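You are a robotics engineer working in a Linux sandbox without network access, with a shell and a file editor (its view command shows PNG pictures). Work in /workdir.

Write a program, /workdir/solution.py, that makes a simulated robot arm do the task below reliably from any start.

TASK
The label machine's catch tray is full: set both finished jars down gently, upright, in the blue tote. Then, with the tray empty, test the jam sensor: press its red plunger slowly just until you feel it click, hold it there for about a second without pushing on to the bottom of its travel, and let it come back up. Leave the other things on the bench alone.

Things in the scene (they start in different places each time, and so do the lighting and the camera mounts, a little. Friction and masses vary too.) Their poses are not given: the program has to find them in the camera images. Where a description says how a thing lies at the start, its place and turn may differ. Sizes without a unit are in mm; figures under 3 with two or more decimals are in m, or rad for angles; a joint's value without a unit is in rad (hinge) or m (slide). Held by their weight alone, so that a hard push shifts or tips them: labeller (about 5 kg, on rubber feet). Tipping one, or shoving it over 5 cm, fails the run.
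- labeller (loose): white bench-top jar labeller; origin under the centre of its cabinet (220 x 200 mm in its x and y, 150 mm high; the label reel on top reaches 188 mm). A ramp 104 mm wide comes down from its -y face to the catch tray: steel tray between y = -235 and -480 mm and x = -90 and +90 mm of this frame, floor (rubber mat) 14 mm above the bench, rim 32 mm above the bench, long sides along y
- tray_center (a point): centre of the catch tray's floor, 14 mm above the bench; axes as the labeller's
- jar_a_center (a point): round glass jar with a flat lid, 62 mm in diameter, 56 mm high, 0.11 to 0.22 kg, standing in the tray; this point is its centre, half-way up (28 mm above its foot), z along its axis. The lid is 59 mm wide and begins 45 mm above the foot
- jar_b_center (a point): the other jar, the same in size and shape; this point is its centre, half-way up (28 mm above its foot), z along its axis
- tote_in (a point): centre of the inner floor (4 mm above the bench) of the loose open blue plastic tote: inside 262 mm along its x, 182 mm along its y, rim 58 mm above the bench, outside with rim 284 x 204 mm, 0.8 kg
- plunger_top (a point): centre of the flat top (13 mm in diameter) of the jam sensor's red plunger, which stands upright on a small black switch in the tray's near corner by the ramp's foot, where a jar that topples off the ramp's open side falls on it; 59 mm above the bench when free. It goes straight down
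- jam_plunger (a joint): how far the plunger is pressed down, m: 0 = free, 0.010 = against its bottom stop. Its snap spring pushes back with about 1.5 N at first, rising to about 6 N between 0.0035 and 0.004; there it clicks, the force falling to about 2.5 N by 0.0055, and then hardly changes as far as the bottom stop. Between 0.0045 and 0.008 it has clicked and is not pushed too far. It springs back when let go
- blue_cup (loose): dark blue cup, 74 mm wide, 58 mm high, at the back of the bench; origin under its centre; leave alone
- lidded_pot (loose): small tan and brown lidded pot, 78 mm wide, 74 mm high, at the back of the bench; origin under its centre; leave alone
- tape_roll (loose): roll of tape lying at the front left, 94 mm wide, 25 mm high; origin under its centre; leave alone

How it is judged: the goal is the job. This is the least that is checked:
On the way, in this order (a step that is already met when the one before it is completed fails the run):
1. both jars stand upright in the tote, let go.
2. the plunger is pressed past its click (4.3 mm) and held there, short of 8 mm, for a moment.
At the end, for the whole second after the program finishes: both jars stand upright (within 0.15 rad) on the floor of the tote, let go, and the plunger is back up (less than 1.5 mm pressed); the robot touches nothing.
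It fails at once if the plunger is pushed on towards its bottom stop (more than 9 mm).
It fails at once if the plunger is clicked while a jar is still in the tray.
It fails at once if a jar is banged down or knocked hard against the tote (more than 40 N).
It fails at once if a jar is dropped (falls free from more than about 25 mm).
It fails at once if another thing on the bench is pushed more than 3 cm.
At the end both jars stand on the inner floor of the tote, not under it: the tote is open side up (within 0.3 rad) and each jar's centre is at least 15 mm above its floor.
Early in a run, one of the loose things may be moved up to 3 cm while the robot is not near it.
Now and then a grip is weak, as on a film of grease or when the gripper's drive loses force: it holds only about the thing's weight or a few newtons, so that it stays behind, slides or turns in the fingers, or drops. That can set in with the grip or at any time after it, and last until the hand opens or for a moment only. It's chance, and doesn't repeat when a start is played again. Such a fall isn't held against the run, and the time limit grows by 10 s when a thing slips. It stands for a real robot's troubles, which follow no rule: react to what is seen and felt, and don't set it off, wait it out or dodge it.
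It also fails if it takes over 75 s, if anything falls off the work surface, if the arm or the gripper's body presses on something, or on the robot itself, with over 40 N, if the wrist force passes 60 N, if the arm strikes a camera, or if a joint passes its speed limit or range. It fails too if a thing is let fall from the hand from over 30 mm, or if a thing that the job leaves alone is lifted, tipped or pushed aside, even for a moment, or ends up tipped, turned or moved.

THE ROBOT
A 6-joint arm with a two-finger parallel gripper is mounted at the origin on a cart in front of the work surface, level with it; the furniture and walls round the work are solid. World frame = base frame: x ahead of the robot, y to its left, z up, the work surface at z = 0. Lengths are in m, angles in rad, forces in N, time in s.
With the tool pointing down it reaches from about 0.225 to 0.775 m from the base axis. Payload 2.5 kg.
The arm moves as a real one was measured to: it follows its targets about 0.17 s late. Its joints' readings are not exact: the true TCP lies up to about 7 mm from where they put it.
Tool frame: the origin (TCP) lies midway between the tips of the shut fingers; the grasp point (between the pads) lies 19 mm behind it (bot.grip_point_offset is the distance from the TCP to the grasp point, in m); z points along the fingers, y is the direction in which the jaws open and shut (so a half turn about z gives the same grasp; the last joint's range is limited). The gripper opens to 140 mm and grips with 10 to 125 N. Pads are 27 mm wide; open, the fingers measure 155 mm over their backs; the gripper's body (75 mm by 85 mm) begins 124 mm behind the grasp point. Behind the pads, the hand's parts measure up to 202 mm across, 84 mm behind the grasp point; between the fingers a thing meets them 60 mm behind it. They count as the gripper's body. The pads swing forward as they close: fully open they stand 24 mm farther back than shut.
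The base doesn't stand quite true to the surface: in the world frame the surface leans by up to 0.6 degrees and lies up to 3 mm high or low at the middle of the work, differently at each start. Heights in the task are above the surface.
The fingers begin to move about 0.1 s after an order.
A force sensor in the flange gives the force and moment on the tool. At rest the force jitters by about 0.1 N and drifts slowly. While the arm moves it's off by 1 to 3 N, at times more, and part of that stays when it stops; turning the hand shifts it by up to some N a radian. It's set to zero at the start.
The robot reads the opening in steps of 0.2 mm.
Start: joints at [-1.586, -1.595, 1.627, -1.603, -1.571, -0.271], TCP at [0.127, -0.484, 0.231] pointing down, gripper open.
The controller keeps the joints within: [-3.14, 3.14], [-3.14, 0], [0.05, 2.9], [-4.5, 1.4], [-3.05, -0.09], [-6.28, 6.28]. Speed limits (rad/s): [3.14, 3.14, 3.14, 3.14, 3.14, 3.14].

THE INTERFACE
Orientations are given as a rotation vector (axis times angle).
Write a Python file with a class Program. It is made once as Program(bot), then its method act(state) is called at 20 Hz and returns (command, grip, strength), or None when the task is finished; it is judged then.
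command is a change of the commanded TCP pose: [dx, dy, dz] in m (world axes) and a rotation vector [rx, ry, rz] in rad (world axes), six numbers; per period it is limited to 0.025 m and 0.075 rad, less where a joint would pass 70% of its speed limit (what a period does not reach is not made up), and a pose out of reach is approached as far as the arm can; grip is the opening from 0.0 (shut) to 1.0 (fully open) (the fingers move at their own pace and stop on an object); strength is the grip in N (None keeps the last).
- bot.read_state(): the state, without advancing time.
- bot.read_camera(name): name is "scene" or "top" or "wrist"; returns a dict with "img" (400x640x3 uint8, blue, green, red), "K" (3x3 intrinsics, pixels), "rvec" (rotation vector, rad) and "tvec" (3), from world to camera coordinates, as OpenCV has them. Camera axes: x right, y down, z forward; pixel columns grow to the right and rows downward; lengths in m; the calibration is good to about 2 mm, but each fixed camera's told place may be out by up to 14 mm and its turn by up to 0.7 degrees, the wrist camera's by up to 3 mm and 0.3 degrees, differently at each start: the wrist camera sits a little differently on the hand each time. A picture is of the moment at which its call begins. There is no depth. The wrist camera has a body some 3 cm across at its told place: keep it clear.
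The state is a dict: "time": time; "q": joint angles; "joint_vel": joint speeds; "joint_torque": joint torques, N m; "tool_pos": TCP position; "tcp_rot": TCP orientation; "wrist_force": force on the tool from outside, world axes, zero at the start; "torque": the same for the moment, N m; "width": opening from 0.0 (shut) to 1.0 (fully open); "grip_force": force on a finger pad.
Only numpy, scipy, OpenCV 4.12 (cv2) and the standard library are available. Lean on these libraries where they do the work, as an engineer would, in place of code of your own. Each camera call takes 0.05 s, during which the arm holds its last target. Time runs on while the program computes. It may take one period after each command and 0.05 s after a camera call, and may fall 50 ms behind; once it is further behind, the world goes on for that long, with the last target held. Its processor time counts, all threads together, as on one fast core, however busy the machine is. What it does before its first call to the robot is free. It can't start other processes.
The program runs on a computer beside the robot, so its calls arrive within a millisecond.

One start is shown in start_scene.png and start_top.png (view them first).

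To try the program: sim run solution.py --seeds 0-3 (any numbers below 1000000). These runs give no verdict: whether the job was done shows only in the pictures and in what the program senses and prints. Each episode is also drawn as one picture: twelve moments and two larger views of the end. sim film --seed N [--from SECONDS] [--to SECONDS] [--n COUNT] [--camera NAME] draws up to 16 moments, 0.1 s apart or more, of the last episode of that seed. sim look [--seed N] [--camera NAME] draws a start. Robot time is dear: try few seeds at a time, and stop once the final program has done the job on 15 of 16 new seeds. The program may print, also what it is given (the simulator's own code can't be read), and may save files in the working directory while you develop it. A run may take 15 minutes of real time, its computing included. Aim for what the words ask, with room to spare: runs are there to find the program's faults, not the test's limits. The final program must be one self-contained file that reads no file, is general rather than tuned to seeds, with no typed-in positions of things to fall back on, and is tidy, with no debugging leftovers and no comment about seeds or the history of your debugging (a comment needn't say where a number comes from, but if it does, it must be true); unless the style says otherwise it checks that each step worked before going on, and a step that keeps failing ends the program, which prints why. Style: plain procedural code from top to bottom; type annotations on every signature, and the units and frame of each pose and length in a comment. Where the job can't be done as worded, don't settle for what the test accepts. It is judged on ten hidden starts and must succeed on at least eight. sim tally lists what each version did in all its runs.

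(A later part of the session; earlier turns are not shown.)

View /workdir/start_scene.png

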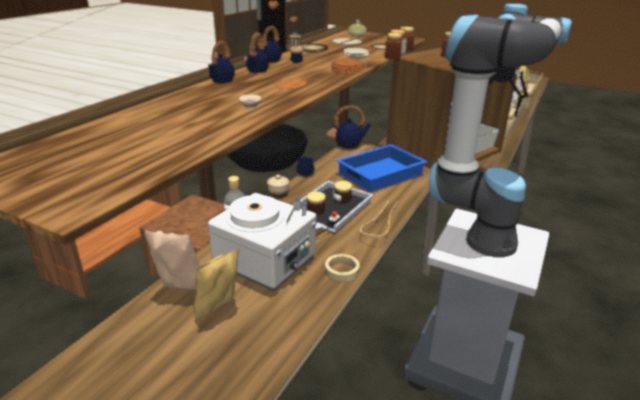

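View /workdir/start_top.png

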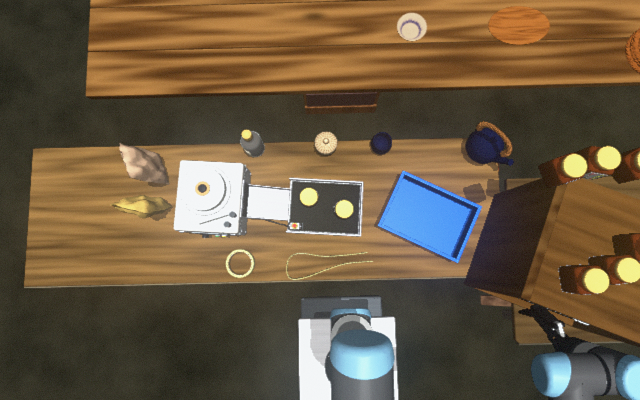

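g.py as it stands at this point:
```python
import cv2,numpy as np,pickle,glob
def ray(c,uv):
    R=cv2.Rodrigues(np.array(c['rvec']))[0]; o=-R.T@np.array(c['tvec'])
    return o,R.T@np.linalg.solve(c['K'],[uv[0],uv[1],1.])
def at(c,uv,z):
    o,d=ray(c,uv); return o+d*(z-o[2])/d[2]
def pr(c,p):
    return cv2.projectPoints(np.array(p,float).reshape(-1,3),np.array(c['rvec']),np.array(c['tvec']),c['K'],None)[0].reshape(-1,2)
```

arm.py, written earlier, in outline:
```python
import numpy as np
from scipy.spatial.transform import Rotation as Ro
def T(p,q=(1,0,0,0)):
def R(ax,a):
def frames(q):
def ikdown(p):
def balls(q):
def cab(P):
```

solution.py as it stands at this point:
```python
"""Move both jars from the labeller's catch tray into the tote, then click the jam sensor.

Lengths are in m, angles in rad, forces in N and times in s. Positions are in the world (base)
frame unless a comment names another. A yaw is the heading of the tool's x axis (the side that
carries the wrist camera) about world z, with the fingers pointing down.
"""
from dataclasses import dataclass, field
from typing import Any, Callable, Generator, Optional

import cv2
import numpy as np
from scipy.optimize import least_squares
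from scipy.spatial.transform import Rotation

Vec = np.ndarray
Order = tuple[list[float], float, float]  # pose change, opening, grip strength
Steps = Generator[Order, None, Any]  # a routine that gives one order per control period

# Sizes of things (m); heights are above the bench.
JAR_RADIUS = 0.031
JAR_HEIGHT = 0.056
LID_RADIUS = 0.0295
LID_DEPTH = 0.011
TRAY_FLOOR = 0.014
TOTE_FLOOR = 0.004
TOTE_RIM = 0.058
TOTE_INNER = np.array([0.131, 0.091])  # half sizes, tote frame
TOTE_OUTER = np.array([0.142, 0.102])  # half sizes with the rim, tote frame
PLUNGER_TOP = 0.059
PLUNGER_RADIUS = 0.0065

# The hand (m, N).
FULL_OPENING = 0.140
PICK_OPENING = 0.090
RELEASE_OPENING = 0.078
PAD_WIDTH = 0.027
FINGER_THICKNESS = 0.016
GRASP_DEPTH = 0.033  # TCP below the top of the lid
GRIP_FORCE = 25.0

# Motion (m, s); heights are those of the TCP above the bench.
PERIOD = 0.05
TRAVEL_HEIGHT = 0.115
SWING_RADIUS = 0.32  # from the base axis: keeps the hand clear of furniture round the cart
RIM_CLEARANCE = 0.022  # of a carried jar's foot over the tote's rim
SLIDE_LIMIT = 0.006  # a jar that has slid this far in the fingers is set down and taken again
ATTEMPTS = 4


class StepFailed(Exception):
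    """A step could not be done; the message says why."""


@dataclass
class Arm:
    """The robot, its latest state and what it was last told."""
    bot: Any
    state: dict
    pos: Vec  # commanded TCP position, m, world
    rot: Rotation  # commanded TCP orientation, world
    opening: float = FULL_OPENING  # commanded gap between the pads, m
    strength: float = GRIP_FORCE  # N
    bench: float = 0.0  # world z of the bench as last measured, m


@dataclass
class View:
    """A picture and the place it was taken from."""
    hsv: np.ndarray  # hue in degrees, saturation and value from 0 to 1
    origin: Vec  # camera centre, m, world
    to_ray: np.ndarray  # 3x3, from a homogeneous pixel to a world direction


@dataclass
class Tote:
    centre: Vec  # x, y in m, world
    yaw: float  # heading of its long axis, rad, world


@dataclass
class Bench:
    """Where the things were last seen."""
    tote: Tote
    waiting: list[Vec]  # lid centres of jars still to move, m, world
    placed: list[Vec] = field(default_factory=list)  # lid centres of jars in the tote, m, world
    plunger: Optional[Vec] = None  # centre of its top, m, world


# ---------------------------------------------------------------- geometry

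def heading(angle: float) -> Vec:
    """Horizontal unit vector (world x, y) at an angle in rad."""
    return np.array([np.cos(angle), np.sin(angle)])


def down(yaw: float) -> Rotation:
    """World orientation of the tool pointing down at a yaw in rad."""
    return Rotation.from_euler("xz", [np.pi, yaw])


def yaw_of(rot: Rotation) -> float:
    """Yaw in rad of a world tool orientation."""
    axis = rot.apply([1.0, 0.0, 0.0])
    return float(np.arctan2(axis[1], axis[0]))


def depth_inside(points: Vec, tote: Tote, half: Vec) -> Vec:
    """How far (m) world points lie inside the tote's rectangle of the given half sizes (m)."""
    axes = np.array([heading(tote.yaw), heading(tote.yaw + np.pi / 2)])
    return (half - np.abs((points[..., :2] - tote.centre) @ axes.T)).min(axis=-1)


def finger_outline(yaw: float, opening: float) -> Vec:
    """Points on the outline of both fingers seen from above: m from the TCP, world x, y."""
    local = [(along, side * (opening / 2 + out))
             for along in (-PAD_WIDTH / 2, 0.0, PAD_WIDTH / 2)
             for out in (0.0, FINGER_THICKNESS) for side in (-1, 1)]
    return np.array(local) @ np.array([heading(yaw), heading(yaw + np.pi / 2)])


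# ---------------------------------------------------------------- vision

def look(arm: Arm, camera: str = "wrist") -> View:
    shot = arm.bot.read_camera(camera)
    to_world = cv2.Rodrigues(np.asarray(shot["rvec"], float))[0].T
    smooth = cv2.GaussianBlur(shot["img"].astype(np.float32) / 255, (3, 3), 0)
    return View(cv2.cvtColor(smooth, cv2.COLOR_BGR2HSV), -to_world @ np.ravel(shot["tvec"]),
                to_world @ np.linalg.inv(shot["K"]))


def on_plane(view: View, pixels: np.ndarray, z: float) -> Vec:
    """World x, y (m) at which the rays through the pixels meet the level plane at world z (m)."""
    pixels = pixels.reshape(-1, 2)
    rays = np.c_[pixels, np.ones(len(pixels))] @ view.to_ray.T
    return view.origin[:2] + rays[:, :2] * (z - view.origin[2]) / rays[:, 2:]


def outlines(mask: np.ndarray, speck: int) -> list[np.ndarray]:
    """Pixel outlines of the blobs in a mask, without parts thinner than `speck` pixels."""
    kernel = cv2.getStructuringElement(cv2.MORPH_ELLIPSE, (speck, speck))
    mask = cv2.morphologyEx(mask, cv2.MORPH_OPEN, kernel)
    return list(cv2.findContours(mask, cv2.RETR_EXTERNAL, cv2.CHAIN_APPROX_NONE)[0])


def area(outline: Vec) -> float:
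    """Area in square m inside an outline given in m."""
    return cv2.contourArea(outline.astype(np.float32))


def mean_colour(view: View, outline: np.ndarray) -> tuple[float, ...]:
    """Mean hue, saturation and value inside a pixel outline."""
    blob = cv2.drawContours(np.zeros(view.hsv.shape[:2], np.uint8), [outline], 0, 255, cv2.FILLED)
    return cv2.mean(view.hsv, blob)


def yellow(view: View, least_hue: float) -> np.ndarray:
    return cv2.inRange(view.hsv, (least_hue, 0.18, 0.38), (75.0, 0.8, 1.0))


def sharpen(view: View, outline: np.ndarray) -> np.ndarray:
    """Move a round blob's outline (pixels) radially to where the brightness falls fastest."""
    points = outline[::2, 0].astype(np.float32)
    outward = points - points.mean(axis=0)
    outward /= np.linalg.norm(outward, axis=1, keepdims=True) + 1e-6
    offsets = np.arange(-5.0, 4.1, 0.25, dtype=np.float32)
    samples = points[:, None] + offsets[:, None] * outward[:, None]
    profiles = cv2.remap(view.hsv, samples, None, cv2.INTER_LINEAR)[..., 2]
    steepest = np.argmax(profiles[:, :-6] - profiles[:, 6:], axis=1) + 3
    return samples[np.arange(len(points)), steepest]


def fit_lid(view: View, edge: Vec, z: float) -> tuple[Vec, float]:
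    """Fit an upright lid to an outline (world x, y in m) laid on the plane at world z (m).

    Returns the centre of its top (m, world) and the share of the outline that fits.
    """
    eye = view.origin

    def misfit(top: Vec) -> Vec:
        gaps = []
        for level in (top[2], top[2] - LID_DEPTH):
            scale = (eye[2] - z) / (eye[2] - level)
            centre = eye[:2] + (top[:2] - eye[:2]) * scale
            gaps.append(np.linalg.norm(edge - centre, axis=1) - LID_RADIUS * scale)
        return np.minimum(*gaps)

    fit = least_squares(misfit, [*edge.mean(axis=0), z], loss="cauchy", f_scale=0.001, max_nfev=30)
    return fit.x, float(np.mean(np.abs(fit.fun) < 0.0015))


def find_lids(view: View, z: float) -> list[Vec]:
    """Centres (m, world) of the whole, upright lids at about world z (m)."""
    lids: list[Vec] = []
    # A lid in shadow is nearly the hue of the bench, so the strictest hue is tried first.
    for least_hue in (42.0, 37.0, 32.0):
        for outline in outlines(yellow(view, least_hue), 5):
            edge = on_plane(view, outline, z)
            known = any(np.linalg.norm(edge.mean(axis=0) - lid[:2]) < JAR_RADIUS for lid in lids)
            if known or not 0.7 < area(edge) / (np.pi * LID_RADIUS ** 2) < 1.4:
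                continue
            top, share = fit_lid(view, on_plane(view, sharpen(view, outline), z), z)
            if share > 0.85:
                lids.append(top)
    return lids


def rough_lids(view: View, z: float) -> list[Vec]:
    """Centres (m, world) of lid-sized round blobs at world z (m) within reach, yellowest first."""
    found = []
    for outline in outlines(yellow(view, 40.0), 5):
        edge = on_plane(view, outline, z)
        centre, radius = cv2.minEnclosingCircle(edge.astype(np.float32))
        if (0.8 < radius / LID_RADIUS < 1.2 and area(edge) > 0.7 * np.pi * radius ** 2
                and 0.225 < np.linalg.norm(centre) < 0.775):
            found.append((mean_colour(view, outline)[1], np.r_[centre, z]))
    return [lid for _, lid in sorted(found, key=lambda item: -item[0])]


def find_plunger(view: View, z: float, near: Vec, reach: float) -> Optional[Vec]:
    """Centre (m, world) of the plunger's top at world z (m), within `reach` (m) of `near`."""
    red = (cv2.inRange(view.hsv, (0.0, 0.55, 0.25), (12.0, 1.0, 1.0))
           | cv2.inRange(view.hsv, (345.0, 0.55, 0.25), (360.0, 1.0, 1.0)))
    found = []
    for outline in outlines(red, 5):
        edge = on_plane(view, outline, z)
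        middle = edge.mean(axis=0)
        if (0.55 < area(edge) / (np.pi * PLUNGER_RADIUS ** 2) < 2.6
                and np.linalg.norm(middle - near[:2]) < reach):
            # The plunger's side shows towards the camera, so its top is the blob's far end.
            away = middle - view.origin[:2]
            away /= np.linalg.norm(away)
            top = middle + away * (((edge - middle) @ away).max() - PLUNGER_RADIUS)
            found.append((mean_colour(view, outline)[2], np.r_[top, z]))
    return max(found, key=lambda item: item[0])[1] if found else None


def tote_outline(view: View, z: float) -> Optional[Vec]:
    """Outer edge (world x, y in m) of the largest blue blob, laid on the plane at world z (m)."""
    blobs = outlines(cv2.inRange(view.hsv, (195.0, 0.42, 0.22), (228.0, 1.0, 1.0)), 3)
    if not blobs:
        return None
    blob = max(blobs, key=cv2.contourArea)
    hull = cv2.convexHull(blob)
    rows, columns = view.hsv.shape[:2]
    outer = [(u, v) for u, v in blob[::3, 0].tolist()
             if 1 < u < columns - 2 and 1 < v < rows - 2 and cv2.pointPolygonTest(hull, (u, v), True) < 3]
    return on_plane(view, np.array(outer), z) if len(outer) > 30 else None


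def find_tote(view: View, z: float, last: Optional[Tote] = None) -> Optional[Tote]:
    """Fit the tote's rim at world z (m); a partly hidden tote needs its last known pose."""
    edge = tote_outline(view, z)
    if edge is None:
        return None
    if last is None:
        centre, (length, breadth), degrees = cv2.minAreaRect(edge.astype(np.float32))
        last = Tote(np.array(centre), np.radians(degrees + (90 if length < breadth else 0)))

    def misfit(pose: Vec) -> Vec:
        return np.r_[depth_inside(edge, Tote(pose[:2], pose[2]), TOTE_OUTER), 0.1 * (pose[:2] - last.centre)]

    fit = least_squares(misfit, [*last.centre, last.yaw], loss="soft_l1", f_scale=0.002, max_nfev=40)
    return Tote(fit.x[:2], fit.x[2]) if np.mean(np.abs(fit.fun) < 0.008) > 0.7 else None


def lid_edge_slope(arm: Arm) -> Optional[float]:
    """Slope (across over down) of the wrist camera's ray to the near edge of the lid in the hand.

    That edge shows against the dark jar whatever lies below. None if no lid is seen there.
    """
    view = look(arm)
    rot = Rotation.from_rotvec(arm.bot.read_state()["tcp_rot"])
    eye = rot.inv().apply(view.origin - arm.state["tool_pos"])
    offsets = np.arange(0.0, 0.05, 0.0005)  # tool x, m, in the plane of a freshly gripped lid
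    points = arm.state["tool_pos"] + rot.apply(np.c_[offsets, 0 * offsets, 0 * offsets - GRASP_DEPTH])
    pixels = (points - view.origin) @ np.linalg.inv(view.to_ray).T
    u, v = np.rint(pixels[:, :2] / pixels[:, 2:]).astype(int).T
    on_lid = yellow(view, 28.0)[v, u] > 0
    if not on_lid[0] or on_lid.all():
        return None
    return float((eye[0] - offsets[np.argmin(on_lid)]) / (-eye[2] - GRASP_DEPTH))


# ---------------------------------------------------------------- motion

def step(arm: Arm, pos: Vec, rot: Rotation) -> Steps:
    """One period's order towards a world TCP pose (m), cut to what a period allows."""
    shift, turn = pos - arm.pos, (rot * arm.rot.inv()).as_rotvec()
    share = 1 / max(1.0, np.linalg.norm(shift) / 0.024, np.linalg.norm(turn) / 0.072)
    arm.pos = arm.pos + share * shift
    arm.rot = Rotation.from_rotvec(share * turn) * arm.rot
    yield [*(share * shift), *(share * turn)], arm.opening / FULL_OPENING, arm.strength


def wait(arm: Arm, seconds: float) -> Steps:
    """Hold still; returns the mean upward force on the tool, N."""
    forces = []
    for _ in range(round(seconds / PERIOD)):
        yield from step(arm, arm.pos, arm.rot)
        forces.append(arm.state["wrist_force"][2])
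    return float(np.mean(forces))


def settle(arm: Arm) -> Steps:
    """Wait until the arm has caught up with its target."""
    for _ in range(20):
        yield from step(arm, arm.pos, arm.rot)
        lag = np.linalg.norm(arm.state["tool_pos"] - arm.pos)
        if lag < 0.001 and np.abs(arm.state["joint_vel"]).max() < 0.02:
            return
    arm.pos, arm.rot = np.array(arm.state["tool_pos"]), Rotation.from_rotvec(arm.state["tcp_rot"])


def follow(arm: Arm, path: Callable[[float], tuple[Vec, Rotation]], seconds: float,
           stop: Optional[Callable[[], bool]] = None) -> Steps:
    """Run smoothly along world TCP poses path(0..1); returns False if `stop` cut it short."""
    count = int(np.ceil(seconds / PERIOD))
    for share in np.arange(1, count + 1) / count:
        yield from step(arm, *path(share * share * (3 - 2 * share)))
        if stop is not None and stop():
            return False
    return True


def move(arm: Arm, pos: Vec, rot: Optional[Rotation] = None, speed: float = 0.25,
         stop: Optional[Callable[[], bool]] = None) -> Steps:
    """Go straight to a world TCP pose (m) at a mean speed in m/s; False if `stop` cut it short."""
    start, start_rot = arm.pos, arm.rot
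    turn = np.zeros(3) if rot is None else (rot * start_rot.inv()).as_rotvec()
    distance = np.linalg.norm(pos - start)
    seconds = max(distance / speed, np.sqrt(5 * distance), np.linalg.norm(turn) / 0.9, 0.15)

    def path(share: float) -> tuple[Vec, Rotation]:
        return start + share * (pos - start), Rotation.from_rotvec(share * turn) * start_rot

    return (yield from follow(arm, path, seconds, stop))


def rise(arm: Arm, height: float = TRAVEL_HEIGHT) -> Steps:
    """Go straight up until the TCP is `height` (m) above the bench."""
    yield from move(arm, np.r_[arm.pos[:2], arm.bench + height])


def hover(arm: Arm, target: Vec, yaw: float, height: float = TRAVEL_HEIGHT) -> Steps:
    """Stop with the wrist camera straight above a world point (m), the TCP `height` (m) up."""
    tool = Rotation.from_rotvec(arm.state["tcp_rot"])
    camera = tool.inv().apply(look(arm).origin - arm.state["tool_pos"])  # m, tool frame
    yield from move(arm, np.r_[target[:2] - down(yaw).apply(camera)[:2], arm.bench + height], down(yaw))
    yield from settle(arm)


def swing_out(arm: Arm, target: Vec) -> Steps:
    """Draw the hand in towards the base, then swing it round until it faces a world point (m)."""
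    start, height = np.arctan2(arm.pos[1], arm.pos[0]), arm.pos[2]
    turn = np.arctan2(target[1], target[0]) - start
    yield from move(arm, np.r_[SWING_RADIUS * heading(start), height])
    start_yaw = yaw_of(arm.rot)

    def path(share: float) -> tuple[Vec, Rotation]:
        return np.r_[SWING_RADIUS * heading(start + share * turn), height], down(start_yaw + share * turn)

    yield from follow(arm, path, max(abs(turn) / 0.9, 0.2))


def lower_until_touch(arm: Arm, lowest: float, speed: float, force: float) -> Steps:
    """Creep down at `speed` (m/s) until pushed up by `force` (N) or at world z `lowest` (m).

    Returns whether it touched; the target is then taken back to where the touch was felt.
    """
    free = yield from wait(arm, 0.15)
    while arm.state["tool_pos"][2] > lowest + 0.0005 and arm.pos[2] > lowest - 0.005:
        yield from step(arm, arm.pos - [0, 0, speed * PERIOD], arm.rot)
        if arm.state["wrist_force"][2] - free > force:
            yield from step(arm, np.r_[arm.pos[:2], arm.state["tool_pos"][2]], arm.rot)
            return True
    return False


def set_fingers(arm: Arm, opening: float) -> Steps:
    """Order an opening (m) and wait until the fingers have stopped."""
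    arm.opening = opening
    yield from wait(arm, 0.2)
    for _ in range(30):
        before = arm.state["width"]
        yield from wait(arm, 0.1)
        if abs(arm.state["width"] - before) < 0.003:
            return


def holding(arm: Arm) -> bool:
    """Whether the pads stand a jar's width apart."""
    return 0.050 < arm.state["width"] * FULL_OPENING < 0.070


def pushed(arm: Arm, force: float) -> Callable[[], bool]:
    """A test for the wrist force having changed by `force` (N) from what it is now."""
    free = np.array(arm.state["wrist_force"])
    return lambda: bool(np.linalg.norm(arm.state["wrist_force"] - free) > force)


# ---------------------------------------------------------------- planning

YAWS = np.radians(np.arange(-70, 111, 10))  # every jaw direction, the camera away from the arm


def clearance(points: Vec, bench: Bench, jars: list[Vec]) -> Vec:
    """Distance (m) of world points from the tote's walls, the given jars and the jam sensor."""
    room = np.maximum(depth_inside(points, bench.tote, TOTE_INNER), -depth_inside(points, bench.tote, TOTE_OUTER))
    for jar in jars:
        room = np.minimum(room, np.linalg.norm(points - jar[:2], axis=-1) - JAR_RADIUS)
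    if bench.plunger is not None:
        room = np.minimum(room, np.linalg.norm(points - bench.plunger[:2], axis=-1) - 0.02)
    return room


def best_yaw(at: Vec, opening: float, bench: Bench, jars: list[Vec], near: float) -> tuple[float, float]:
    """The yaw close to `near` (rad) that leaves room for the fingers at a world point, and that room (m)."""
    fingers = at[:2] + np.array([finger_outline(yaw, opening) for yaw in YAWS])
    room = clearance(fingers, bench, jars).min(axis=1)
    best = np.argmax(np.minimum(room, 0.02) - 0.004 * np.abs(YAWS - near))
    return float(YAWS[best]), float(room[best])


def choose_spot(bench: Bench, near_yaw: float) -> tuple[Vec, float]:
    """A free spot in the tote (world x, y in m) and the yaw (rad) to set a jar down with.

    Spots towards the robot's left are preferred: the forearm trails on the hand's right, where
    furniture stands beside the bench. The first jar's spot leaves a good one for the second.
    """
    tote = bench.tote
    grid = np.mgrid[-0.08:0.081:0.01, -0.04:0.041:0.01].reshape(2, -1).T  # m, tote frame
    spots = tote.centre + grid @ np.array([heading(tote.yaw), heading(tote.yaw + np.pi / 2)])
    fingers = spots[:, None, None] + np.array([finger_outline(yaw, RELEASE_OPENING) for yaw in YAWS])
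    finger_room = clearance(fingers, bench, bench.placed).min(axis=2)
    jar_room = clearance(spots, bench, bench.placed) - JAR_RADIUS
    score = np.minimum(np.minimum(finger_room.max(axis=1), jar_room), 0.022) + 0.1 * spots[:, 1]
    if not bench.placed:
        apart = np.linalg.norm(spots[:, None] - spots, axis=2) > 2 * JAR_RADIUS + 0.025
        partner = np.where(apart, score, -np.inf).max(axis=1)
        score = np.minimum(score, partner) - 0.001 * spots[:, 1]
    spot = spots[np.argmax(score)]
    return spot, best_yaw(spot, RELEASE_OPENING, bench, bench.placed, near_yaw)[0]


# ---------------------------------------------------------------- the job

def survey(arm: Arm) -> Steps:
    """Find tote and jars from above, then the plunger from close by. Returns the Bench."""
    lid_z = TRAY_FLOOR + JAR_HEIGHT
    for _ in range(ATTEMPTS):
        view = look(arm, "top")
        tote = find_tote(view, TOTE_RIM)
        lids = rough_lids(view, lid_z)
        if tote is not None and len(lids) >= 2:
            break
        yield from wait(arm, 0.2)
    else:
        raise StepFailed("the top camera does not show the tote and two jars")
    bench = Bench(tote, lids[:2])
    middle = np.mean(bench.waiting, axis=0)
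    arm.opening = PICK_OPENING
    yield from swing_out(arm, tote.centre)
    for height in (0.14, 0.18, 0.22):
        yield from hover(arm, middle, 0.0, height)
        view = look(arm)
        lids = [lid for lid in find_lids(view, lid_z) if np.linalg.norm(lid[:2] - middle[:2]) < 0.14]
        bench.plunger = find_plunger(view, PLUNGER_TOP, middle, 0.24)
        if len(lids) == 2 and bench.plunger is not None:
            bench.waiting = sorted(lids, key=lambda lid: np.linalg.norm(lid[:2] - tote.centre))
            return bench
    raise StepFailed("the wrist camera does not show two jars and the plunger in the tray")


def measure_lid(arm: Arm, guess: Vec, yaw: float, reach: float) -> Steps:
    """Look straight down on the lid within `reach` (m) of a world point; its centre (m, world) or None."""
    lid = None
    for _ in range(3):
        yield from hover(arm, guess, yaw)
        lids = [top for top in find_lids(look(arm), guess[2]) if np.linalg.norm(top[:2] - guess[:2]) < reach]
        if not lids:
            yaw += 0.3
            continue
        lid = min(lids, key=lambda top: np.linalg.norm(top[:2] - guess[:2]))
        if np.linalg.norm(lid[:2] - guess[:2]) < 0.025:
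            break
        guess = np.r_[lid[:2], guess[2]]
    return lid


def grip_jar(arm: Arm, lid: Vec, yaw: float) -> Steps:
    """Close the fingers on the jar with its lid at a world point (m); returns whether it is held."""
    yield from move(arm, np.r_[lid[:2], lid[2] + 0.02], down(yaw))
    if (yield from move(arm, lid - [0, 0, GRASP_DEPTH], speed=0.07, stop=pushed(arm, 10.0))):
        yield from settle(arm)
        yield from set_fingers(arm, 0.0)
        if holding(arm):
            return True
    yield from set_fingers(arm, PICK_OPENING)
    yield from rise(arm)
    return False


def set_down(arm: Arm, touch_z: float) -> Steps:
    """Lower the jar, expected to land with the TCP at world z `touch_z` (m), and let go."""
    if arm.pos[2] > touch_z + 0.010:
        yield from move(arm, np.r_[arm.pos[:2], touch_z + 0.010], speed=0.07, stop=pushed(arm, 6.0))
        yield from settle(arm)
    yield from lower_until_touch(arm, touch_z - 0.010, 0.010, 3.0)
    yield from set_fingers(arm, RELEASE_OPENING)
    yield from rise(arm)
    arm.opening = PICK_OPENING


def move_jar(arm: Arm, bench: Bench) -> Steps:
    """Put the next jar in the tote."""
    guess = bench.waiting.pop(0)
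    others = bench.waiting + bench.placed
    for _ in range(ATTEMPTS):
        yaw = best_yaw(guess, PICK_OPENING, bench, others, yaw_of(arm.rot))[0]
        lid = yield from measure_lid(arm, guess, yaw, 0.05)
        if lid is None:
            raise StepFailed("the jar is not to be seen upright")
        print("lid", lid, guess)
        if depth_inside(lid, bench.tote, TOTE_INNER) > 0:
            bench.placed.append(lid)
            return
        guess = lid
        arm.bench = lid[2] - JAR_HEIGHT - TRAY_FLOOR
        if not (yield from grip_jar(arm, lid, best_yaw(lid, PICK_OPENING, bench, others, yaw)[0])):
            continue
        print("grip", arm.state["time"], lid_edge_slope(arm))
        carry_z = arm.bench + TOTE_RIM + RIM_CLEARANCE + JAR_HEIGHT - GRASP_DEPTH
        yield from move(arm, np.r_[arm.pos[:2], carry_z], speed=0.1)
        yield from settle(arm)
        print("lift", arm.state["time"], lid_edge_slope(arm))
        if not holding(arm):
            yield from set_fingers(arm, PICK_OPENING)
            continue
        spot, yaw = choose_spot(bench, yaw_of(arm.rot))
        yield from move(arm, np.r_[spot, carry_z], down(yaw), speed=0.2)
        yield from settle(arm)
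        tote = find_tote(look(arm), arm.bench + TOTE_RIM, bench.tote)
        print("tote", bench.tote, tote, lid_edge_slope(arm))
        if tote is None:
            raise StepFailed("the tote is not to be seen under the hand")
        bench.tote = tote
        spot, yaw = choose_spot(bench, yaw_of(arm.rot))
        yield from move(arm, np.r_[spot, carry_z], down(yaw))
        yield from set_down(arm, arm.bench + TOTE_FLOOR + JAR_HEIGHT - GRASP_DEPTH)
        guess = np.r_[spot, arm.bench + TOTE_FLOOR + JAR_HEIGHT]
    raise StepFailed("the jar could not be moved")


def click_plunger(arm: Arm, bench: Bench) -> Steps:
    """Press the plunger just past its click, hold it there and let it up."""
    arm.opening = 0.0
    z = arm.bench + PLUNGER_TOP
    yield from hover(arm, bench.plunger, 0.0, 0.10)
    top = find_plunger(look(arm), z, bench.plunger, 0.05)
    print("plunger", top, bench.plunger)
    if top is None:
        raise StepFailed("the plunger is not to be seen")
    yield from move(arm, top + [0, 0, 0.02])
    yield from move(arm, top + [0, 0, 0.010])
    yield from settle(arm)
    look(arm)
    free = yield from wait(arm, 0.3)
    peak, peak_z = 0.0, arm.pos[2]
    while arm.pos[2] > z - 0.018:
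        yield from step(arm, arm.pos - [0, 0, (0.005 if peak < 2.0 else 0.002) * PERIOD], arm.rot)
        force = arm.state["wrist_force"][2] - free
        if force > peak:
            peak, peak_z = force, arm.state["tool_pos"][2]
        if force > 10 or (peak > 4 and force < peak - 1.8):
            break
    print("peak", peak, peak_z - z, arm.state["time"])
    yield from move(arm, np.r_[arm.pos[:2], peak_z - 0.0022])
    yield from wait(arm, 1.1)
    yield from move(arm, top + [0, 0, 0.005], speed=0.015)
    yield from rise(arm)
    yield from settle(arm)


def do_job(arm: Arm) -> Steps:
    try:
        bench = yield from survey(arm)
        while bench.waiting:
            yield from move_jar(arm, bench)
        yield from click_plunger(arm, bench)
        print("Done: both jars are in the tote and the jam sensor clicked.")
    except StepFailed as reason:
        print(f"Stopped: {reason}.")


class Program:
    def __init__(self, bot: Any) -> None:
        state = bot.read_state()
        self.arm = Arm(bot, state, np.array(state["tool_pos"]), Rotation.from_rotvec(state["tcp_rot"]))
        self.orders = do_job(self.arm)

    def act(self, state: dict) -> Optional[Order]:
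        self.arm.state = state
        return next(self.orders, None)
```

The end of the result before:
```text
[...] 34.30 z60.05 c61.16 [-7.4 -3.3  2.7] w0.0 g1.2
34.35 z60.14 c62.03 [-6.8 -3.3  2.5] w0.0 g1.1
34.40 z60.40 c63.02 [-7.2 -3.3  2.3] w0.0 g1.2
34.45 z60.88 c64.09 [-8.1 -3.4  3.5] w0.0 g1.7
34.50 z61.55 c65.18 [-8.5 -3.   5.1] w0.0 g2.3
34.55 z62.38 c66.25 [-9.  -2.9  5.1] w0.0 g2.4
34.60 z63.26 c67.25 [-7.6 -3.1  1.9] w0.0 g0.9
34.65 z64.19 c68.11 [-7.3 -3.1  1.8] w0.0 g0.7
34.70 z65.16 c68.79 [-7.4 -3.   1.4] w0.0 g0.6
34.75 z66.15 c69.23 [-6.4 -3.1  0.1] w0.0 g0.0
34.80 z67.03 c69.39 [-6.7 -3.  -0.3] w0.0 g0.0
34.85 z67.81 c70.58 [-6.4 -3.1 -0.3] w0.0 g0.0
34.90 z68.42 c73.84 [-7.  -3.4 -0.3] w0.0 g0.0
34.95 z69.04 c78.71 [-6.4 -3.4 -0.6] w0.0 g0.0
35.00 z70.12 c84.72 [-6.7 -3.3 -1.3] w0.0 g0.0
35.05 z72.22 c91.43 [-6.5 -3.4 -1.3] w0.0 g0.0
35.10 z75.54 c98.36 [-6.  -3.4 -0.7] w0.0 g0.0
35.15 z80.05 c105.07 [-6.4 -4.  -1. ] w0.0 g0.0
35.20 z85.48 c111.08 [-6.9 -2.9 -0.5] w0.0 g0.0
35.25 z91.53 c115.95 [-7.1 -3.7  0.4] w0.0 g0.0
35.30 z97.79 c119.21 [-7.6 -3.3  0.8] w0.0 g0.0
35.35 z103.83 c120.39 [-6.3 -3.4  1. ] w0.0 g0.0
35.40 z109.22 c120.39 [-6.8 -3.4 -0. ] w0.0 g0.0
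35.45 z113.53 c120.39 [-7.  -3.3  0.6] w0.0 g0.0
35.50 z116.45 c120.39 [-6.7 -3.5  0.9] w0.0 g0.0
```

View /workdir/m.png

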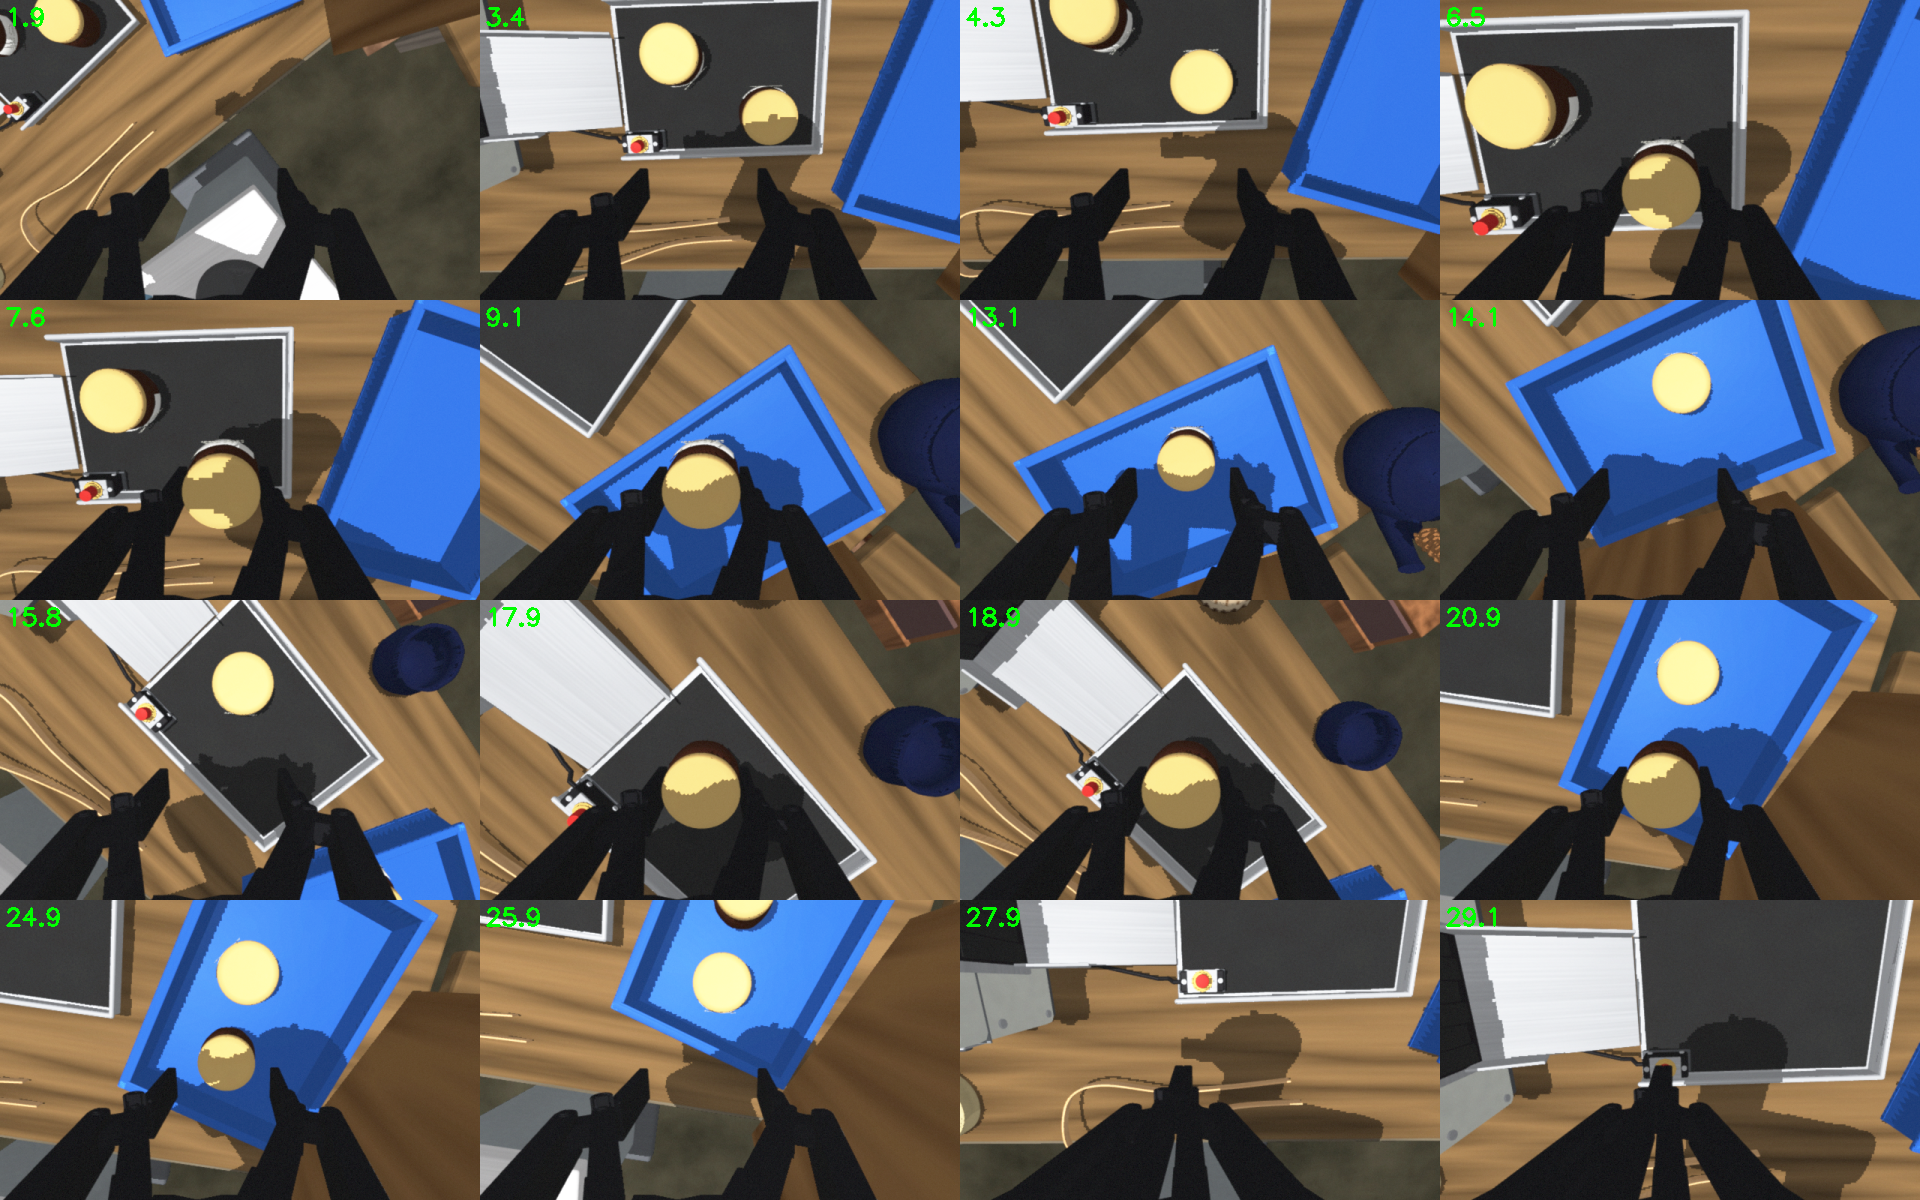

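```bash
cd /workdir; python3 - <<'E'
from g import *
import arm
l,p=pickle.load(open(sorted(glob.glob('d/r*'))[-1],'rb'))
im=[]
for t in (1.9,20.9,24.9):
    c=min(p,key=lambda x:abs(x[1]['time']-t))[0];v=c['img'].copy()
    for s in np.arange(0,.32,.01):
        for P in ([*(arm.C+s*arm.A),0],[*arm.C,s*.5]):
            cv2.circle(v,tuple(pr(c,[P])[0].astype(int)),2,(0,255,0),-1)
    im.append(v)
cv2.imwrite('m.png',np.hstack(im))
print(min((round((lambda b:(arm.cab(b)-b[:,3]).min())(arm.balls(s['q'])),3),s['time']) for s,_,_ in l))

s=open('solution.py').read()
a=s.index('def measure_lid');b=s.index('def do_job')
s=s[:a]+'''def nearest(lids: list[Vec], point: Vec, reach: float) -> Optional[Vec]:
    """The lid closest to a world point, if it lies within `reach` (m) of it horizontally."""
    close = [lid for lid in lids if np.linalg.norm(lid[:2] - point[:2]) < reach]
    return min(close, key=lambda lid: np.linalg.norm(lid[:2] - point[:2]), default=None)


def measure_lid(arm: Arm, bench: Bench, guess: Vec) -> Steps:
    """Look straight down on the lid near a world point (m). Returns its centre (m, world) or None."""
    yaw = best_yaw(guess, PICK_OPENING, bench, yaw_of(arm.rot))[0]
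    for _ in range(3):
        yield from hover(arm, guess, yaw)
        lids = find_lids(look(arm), guess[2])
        lid = nearest(lids, guess, 0.045)
        if lid is None:
            yaw -= np.copysign(0.4, yaw)  # moves the hand's shadow
        elif np.linalg.norm(lid[:2] - guess[:2]) > 0.02:
            guess = np.r_[lid[:2], guess[2]]
        else:
            rest = [other for other in lids if other is not lid]
            for index, jar in enumerate(bench.waiting):
                seen = nearest(rest, jar, 0.045)
                bench.waiting[index] = jar if seen is None else np.r_[seen[:2], jar[2]]
            return lid
    return None


def grip_jar(arm: Arm, bench: Bench, lid: Vec) -> Steps:
    """Close the fingers on the jar with its lid at a world point (m). Returns the Hold, or None."""
    yaw = best_yaw(lid, PICK_OPENING, bench, yaw_of(arm.rot))[0]
    z = max(lid[2] - GRASP_DEPTH, arm.bench + TRAY_RIM)
    yield from move(arm, np.r_[lid[:2], lid[2] + 0.015], down(yaw))
    if (yield from move(arm, np.r_[lid[:2], z], speed=0.06, stop=pushed(arm, 10.0))):
        yield from settle(arm)
        yield from set_fingers(arm, 0.0)
        slope = lid_edge_slope(arm)
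        if holding(arm) and slope is not None:
            return Hold(JAR_HEIGHT - (lid[2] - z), slope)
    print("The grip did not take; trying again.")
    yield from let_go(arm, PICK_OPENING)
    return None


def slipping(arm: Arm, hold: Hold) -> bool:
    """Whether the jar has left, or slid or turned in, the fingers. Looks only every few periods."""
    if arm.state["time"] >= hold.next_look:
        hold.next_look = arm.state["time"] + 0.2
        slope = lid_edge_slope(arm)
        hold.slid = GRASP_DEPTH if slope is None else abs(hold.slope / slope - 1) * LID_TO_CAMERA
    weak = arm.state["grip_force"] < 0.4 * arm.strength
    return weak or hold.slid > SLIDE_LIMIT or not holding(arm)


def let_go(arm: Arm, opening: float) -> Steps:
    """Open to `opening` (m) and go back up."""
    yield from set_fingers(arm, opening)
    yield from rise(arm)
    arm.opening = PICK_OPENING


def set_down(arm: Arm, hold: Hold, floor: float) -> Steps:
    """Lower the jar gently until it stands on a floor at world z `floor` (m).

    Returns False if it met something well above that floor.
    """
    touch_z = floor + hold.foot
    if not slipping(arm, hold):
        yield from move(arm, np.r_[arm.pos[:2], min(arm.pos[2], touch_z + 0.012)], speed=0.06,
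                        stop=lambda blocked=pushed(arm, 6.0): blocked() or slipping(arm, hold))
    if not holding(arm):
        return True
    if slipping(arm, hold):
        yield from move(arm, np.r_[arm.pos[:2], min(arm.state["tool_pos"][2], touch_z + GRASP_DEPTH + 0.005)])
    yield from settle(arm)
    yield from lower_until_touch(arm, touch_z - 0.010, 0.010, 3.0)
    return arm.pos[2] < touch_z + GRASP_DEPTH + 0.008 or not holding(arm)


def carry(arm: Arm, bench: Bench, hold: Hold) -> Steps:
    """Lift the gripped jar, take it over the tote and set it down there.

    A jar that slips on the way up is put back. Returns where the jar was left (world x, y in m).
    """
    floor = arm.pos[2] - hold.foot
    carry_z = arm.bench + TOTE_RIM + RIM_CLEARANCE + hold.foot
    if not (yield from move(arm, np.r_[arm.pos[:2], carry_z], speed=0.1, stop=lambda: slipping(arm, hold))):
        print("The jar slipped as it was lifted; putting it back.", arm.state["time"], hold)
        yield from step(arm, np.array(arm.state["tool_pos"]), arm.rot)
        yield from set_down(arm, hold, floor)
        return arm.pos[:2]
    spot, yaw = choose_spot(bench, yaw_of(arm.rot))
    for _ in range(ATTEMPTS):
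        if not (yield from move(arm, np.r_[spot, carry_z], down(yaw), 0.2, lambda: not holding(arm))):
            print("The jar fell on the way.", arm.state["time"])
            return np.array(arm.state["tool_pos"][:2])
        yield from settle(arm)
        tote = find_tote(look(arm), arm.bench + TOTE_RIM, bench.tote)
        print("tote", arm.state["time"], bench.tote, tote)
        if tote is None:
            continue
        bench.tote = tote
        spot, yaw = choose_spot(bench, yaw_of(arm.rot))
        yield from move(arm, np.r_[spot, carry_z], down(yaw))
        if (yield from set_down(arm, hold, arm.bench + TOTE_FLOOR)):
            print("down", arm.state["time"], arm.pos, arm.pos[2] - hold.foot - arm.bench - TOTE_FLOOR, hold)
            return spot
        yield from move(arm, np.r_[arm.pos[:2], carry_z], speed=0.1)
    raise StepFailed("no clear way down into the tote")


def find_again(arm: Arm, bench: Bench, place: Vec) -> Steps:
    """Find the jar just left near world x, y (m). Returns its lid's centre (m, world) or None."""
    z = arm.bench + TOTE_FLOOR + JAR_HEIGHT
    for height in (TRAVEL_HEIGHT, 0.18, 0.25):
        yield from move(arm, np.r_[place, arm.bench + height])
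        yield from settle(arm)
        lids = [lid for lid in find_lids(look(arm), z) if nearest(bench.waiting + bench.placed, lid, 0.04) is None]
        lid = nearest(lids, place, 0.2)
        if lid is not None:
            return lid
    return None


def move_jar(arm: Arm, bench: Bench) -> Steps:
    """Put the next jar in the tote and see that it stands there."""
    guess = bench.waiting.pop(0)
    for attempt in range(ATTEMPTS):
        lid = yield from measure_lid(arm, bench, guess)
        print("lid", lid, guess)
        if lid is None:
            raise StepFailed("a jar is not to be seen standing where it was")
        if attempt == 0:
            arm.bench = lid[2] - JAR_HEIGHT - TRAY_FLOOR
        hold = yield from grip_jar(arm, bench, lid)
        if hold is None:
            continue
        place = yield from carry(arm, bench, hold)
        yield from let_go(arm, RELEASE_OPENING)
        guess = yield from find_again(arm, bench, place)
        print("left", guess)
        if guess is None:
            raise StepFailed("a jar that left the hand is not to be seen upright")
        if depth_inside(guess, bench.tote, TOTE_INNER) > JAR_RADIUS - 0.012:
            bench.placed.append(guess)
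            return
    raise StepFailed("a jar kept slipping from the fingers")


def press(arm: Arm, top: Vec) -> Steps:
    """From just above the plunger's top (m, world), press to the click, hold and release.

    Returns whether it clicked and followed the fingers back up.
    """
    free = yield from wait(arm, 0.3)
    free_pad = arm.state["grip_force"]
    forces = [0.0, 0.0]

    def feel() -> tuple[float, float, bool]:
        """World z of the TCP (m), the smoothed upward force (N) and whether the fingers touch."""
        forces.append(arm.state["wrist_force"][2] - free)
        force = float(np.mean(forces[-3:]))
        return arm.state["tool_pos"][2], force, force > 1.2 or arm.state["grip_force"] > free_pad + 0.3

    touch_z, lowest, peak, clicked = None, top[2] - 0.010, 0.0, False
    while not clicked and peak < 10.0 and arm.pos[2] > lowest:
        yield from step(arm, arm.pos - [0, 0, (0.005 if touch_z is None else 0.002) * PERIOD], arm.rot)
        z, force, touching = feel()
        if touching and touch_z is None:
            touch_z, lowest = z, z - PRESS_LIMIT
        peak = max(peak, force)
        clicked = touch_z is not None and peak > 3.5 and force < peak - 1.5
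    if not clicked:
        return False
    yield from move(arm, np.r_[arm.pos[:2], max(z - 0.001, lowest)])
    yield from wait(arm, HOLD_TIME)
    print("press", arm.state["time"], "touch", touch_z - top[2], "click", touch_z - z, "hold", touch_z - arm.state["tool_pos"][2], peak)
    followed_to = z
    while arm.state["tool_pos"][2] < touch_z + 0.002:
        yield from step(arm, arm.pos + [0, 0, 0.008 * PERIOD], arm.rot)
        z, _, touching = feel()
        followed_to = z if touching else followed_to
    return followed_to > touch_z - 0.0015


def click_plunger(arm: Arm, bench: Bench) -> Steps:
    """Find the plunger afresh and test it with the shut fingertips."""
    arm.opening = 0.0
    z = arm.bench + PLUNGER_TOP
    for attempt in range(ATTEMPTS):
        yield from hover(arm, bench.plunger, 0.3 * attempt)
        top = find_plunger(look(arm), z, bench.plunger, 0.06)
        print("plunger", top, bench.plunger)
        if top is None:
            continue
        yield from move(arm, top + [0, 0, 0.025])
        yield from move(arm, top + [0, 0, 0.010], speed=0.04)
        yield from settle(arm)
        worked = yield from press(arm, top)
        yield from rise(arm)
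        if worked:
            yield from settle(arm)
            return
    raise StepFailed("the plunger was not felt to click and come back up")


'''+s[b:]
s=s.replace('''# ---------------------------------------------------------------- geometry''','''@dataclass
class Hold:
    """How a jar sits in the fingers."""
    foot: float  # of the jar below the TCP when gripped, m
    slope: float  # lid_edge_slope when gripped
    slid: float = 0.0  # how far the lid seems to have moved since, m
    next_look: float = 0.0  # time, s


# ---------------------------------------------------------------- geometry''')
s=s.replace("TRAY_FLOOR = 0.014\n","TRAY_FLOOR = 0.014\nTRAY_RIM = 0.032\n")
s=s.replace("GRIP_FORCE = 25.0","LID_TO_CAMERA = 0.19  # along tool z, from a gripped lid to the wrist camera\nGRIP_FORCE = 18.0")
s=s.replace("ATTEMPTS = 4","PRESS_LIMIT = 0.007  # the plunger is never pushed farther than this from first touch\nHOLD_TIME = 1.0\nATTEMPTS = 4")
s=s.replace("bench: Bench, jars: list[Vec]","bench: Bench").replace("for jar in jars:","for jar in bench.waiting + bench.placed:").replace("bench, jars)","bench)").replace("bench, bench.placed","bench").replace("the given jars","the other jar")
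s=s.replace("np.mgrid[-0.08:0.081:0.01, -0.04:0.041:0.01]","np.mgrid[-0.084:0.085:0.007, -0.044:0.045:0.011]").replace("jar_room), 0.022)","jar_room), 0.016)").replace("2 * JAR_RADIUS + 0.025","2 * JAR_RADIUS + 0.02")
open('solution.py','w').write(s)
E
cat > t3.py <<'E'
import numpy as np,arm,solution as S,time
for sh in ([0,0],[-.012,-.028]):
  O=[]
  for x,y,a in np.load('totes.npy'):
    b=S.Bench(S.Tote(np.array([x,y])+sh,a),[]);o=[]
    for j in (0,1):
        t=time.process_time();s,yw=S.choose_spot(b,0.);t=time.process_time()-t;o+=[round(arm.clear([*s,.027])*1e3),round(1e3*S.best_yaw(s,.078,b,0)[1]),round(1e3*(S.clearance(s,b)-.031))];b.placed.append(s)
    O.append(o)
  print(np.sort(O,axis=0)[:6],t)
E
python3 t3.py
```

View /workdir/m.png

```text
(np.float64(0.018), 21.95)
[[42 19 16 44 14 15]
 [42 19 16 51 14 15]
 [57 19 16 54 14 16]
 [59 19 16 54 15 16]
 [71 19 16 55 15 16]
 [72 20 16 56 15 16]] 0.008363563000000074
[[22 19 16 23 14 15]
 [23 19 16 29 14 15]
 [33 19 16 31 14 16]
 [35 19 16 31 15 16]
 [48 19 16 32 15 16]
 [49 20 16 36 15 16]] 0.008293622999999695
```

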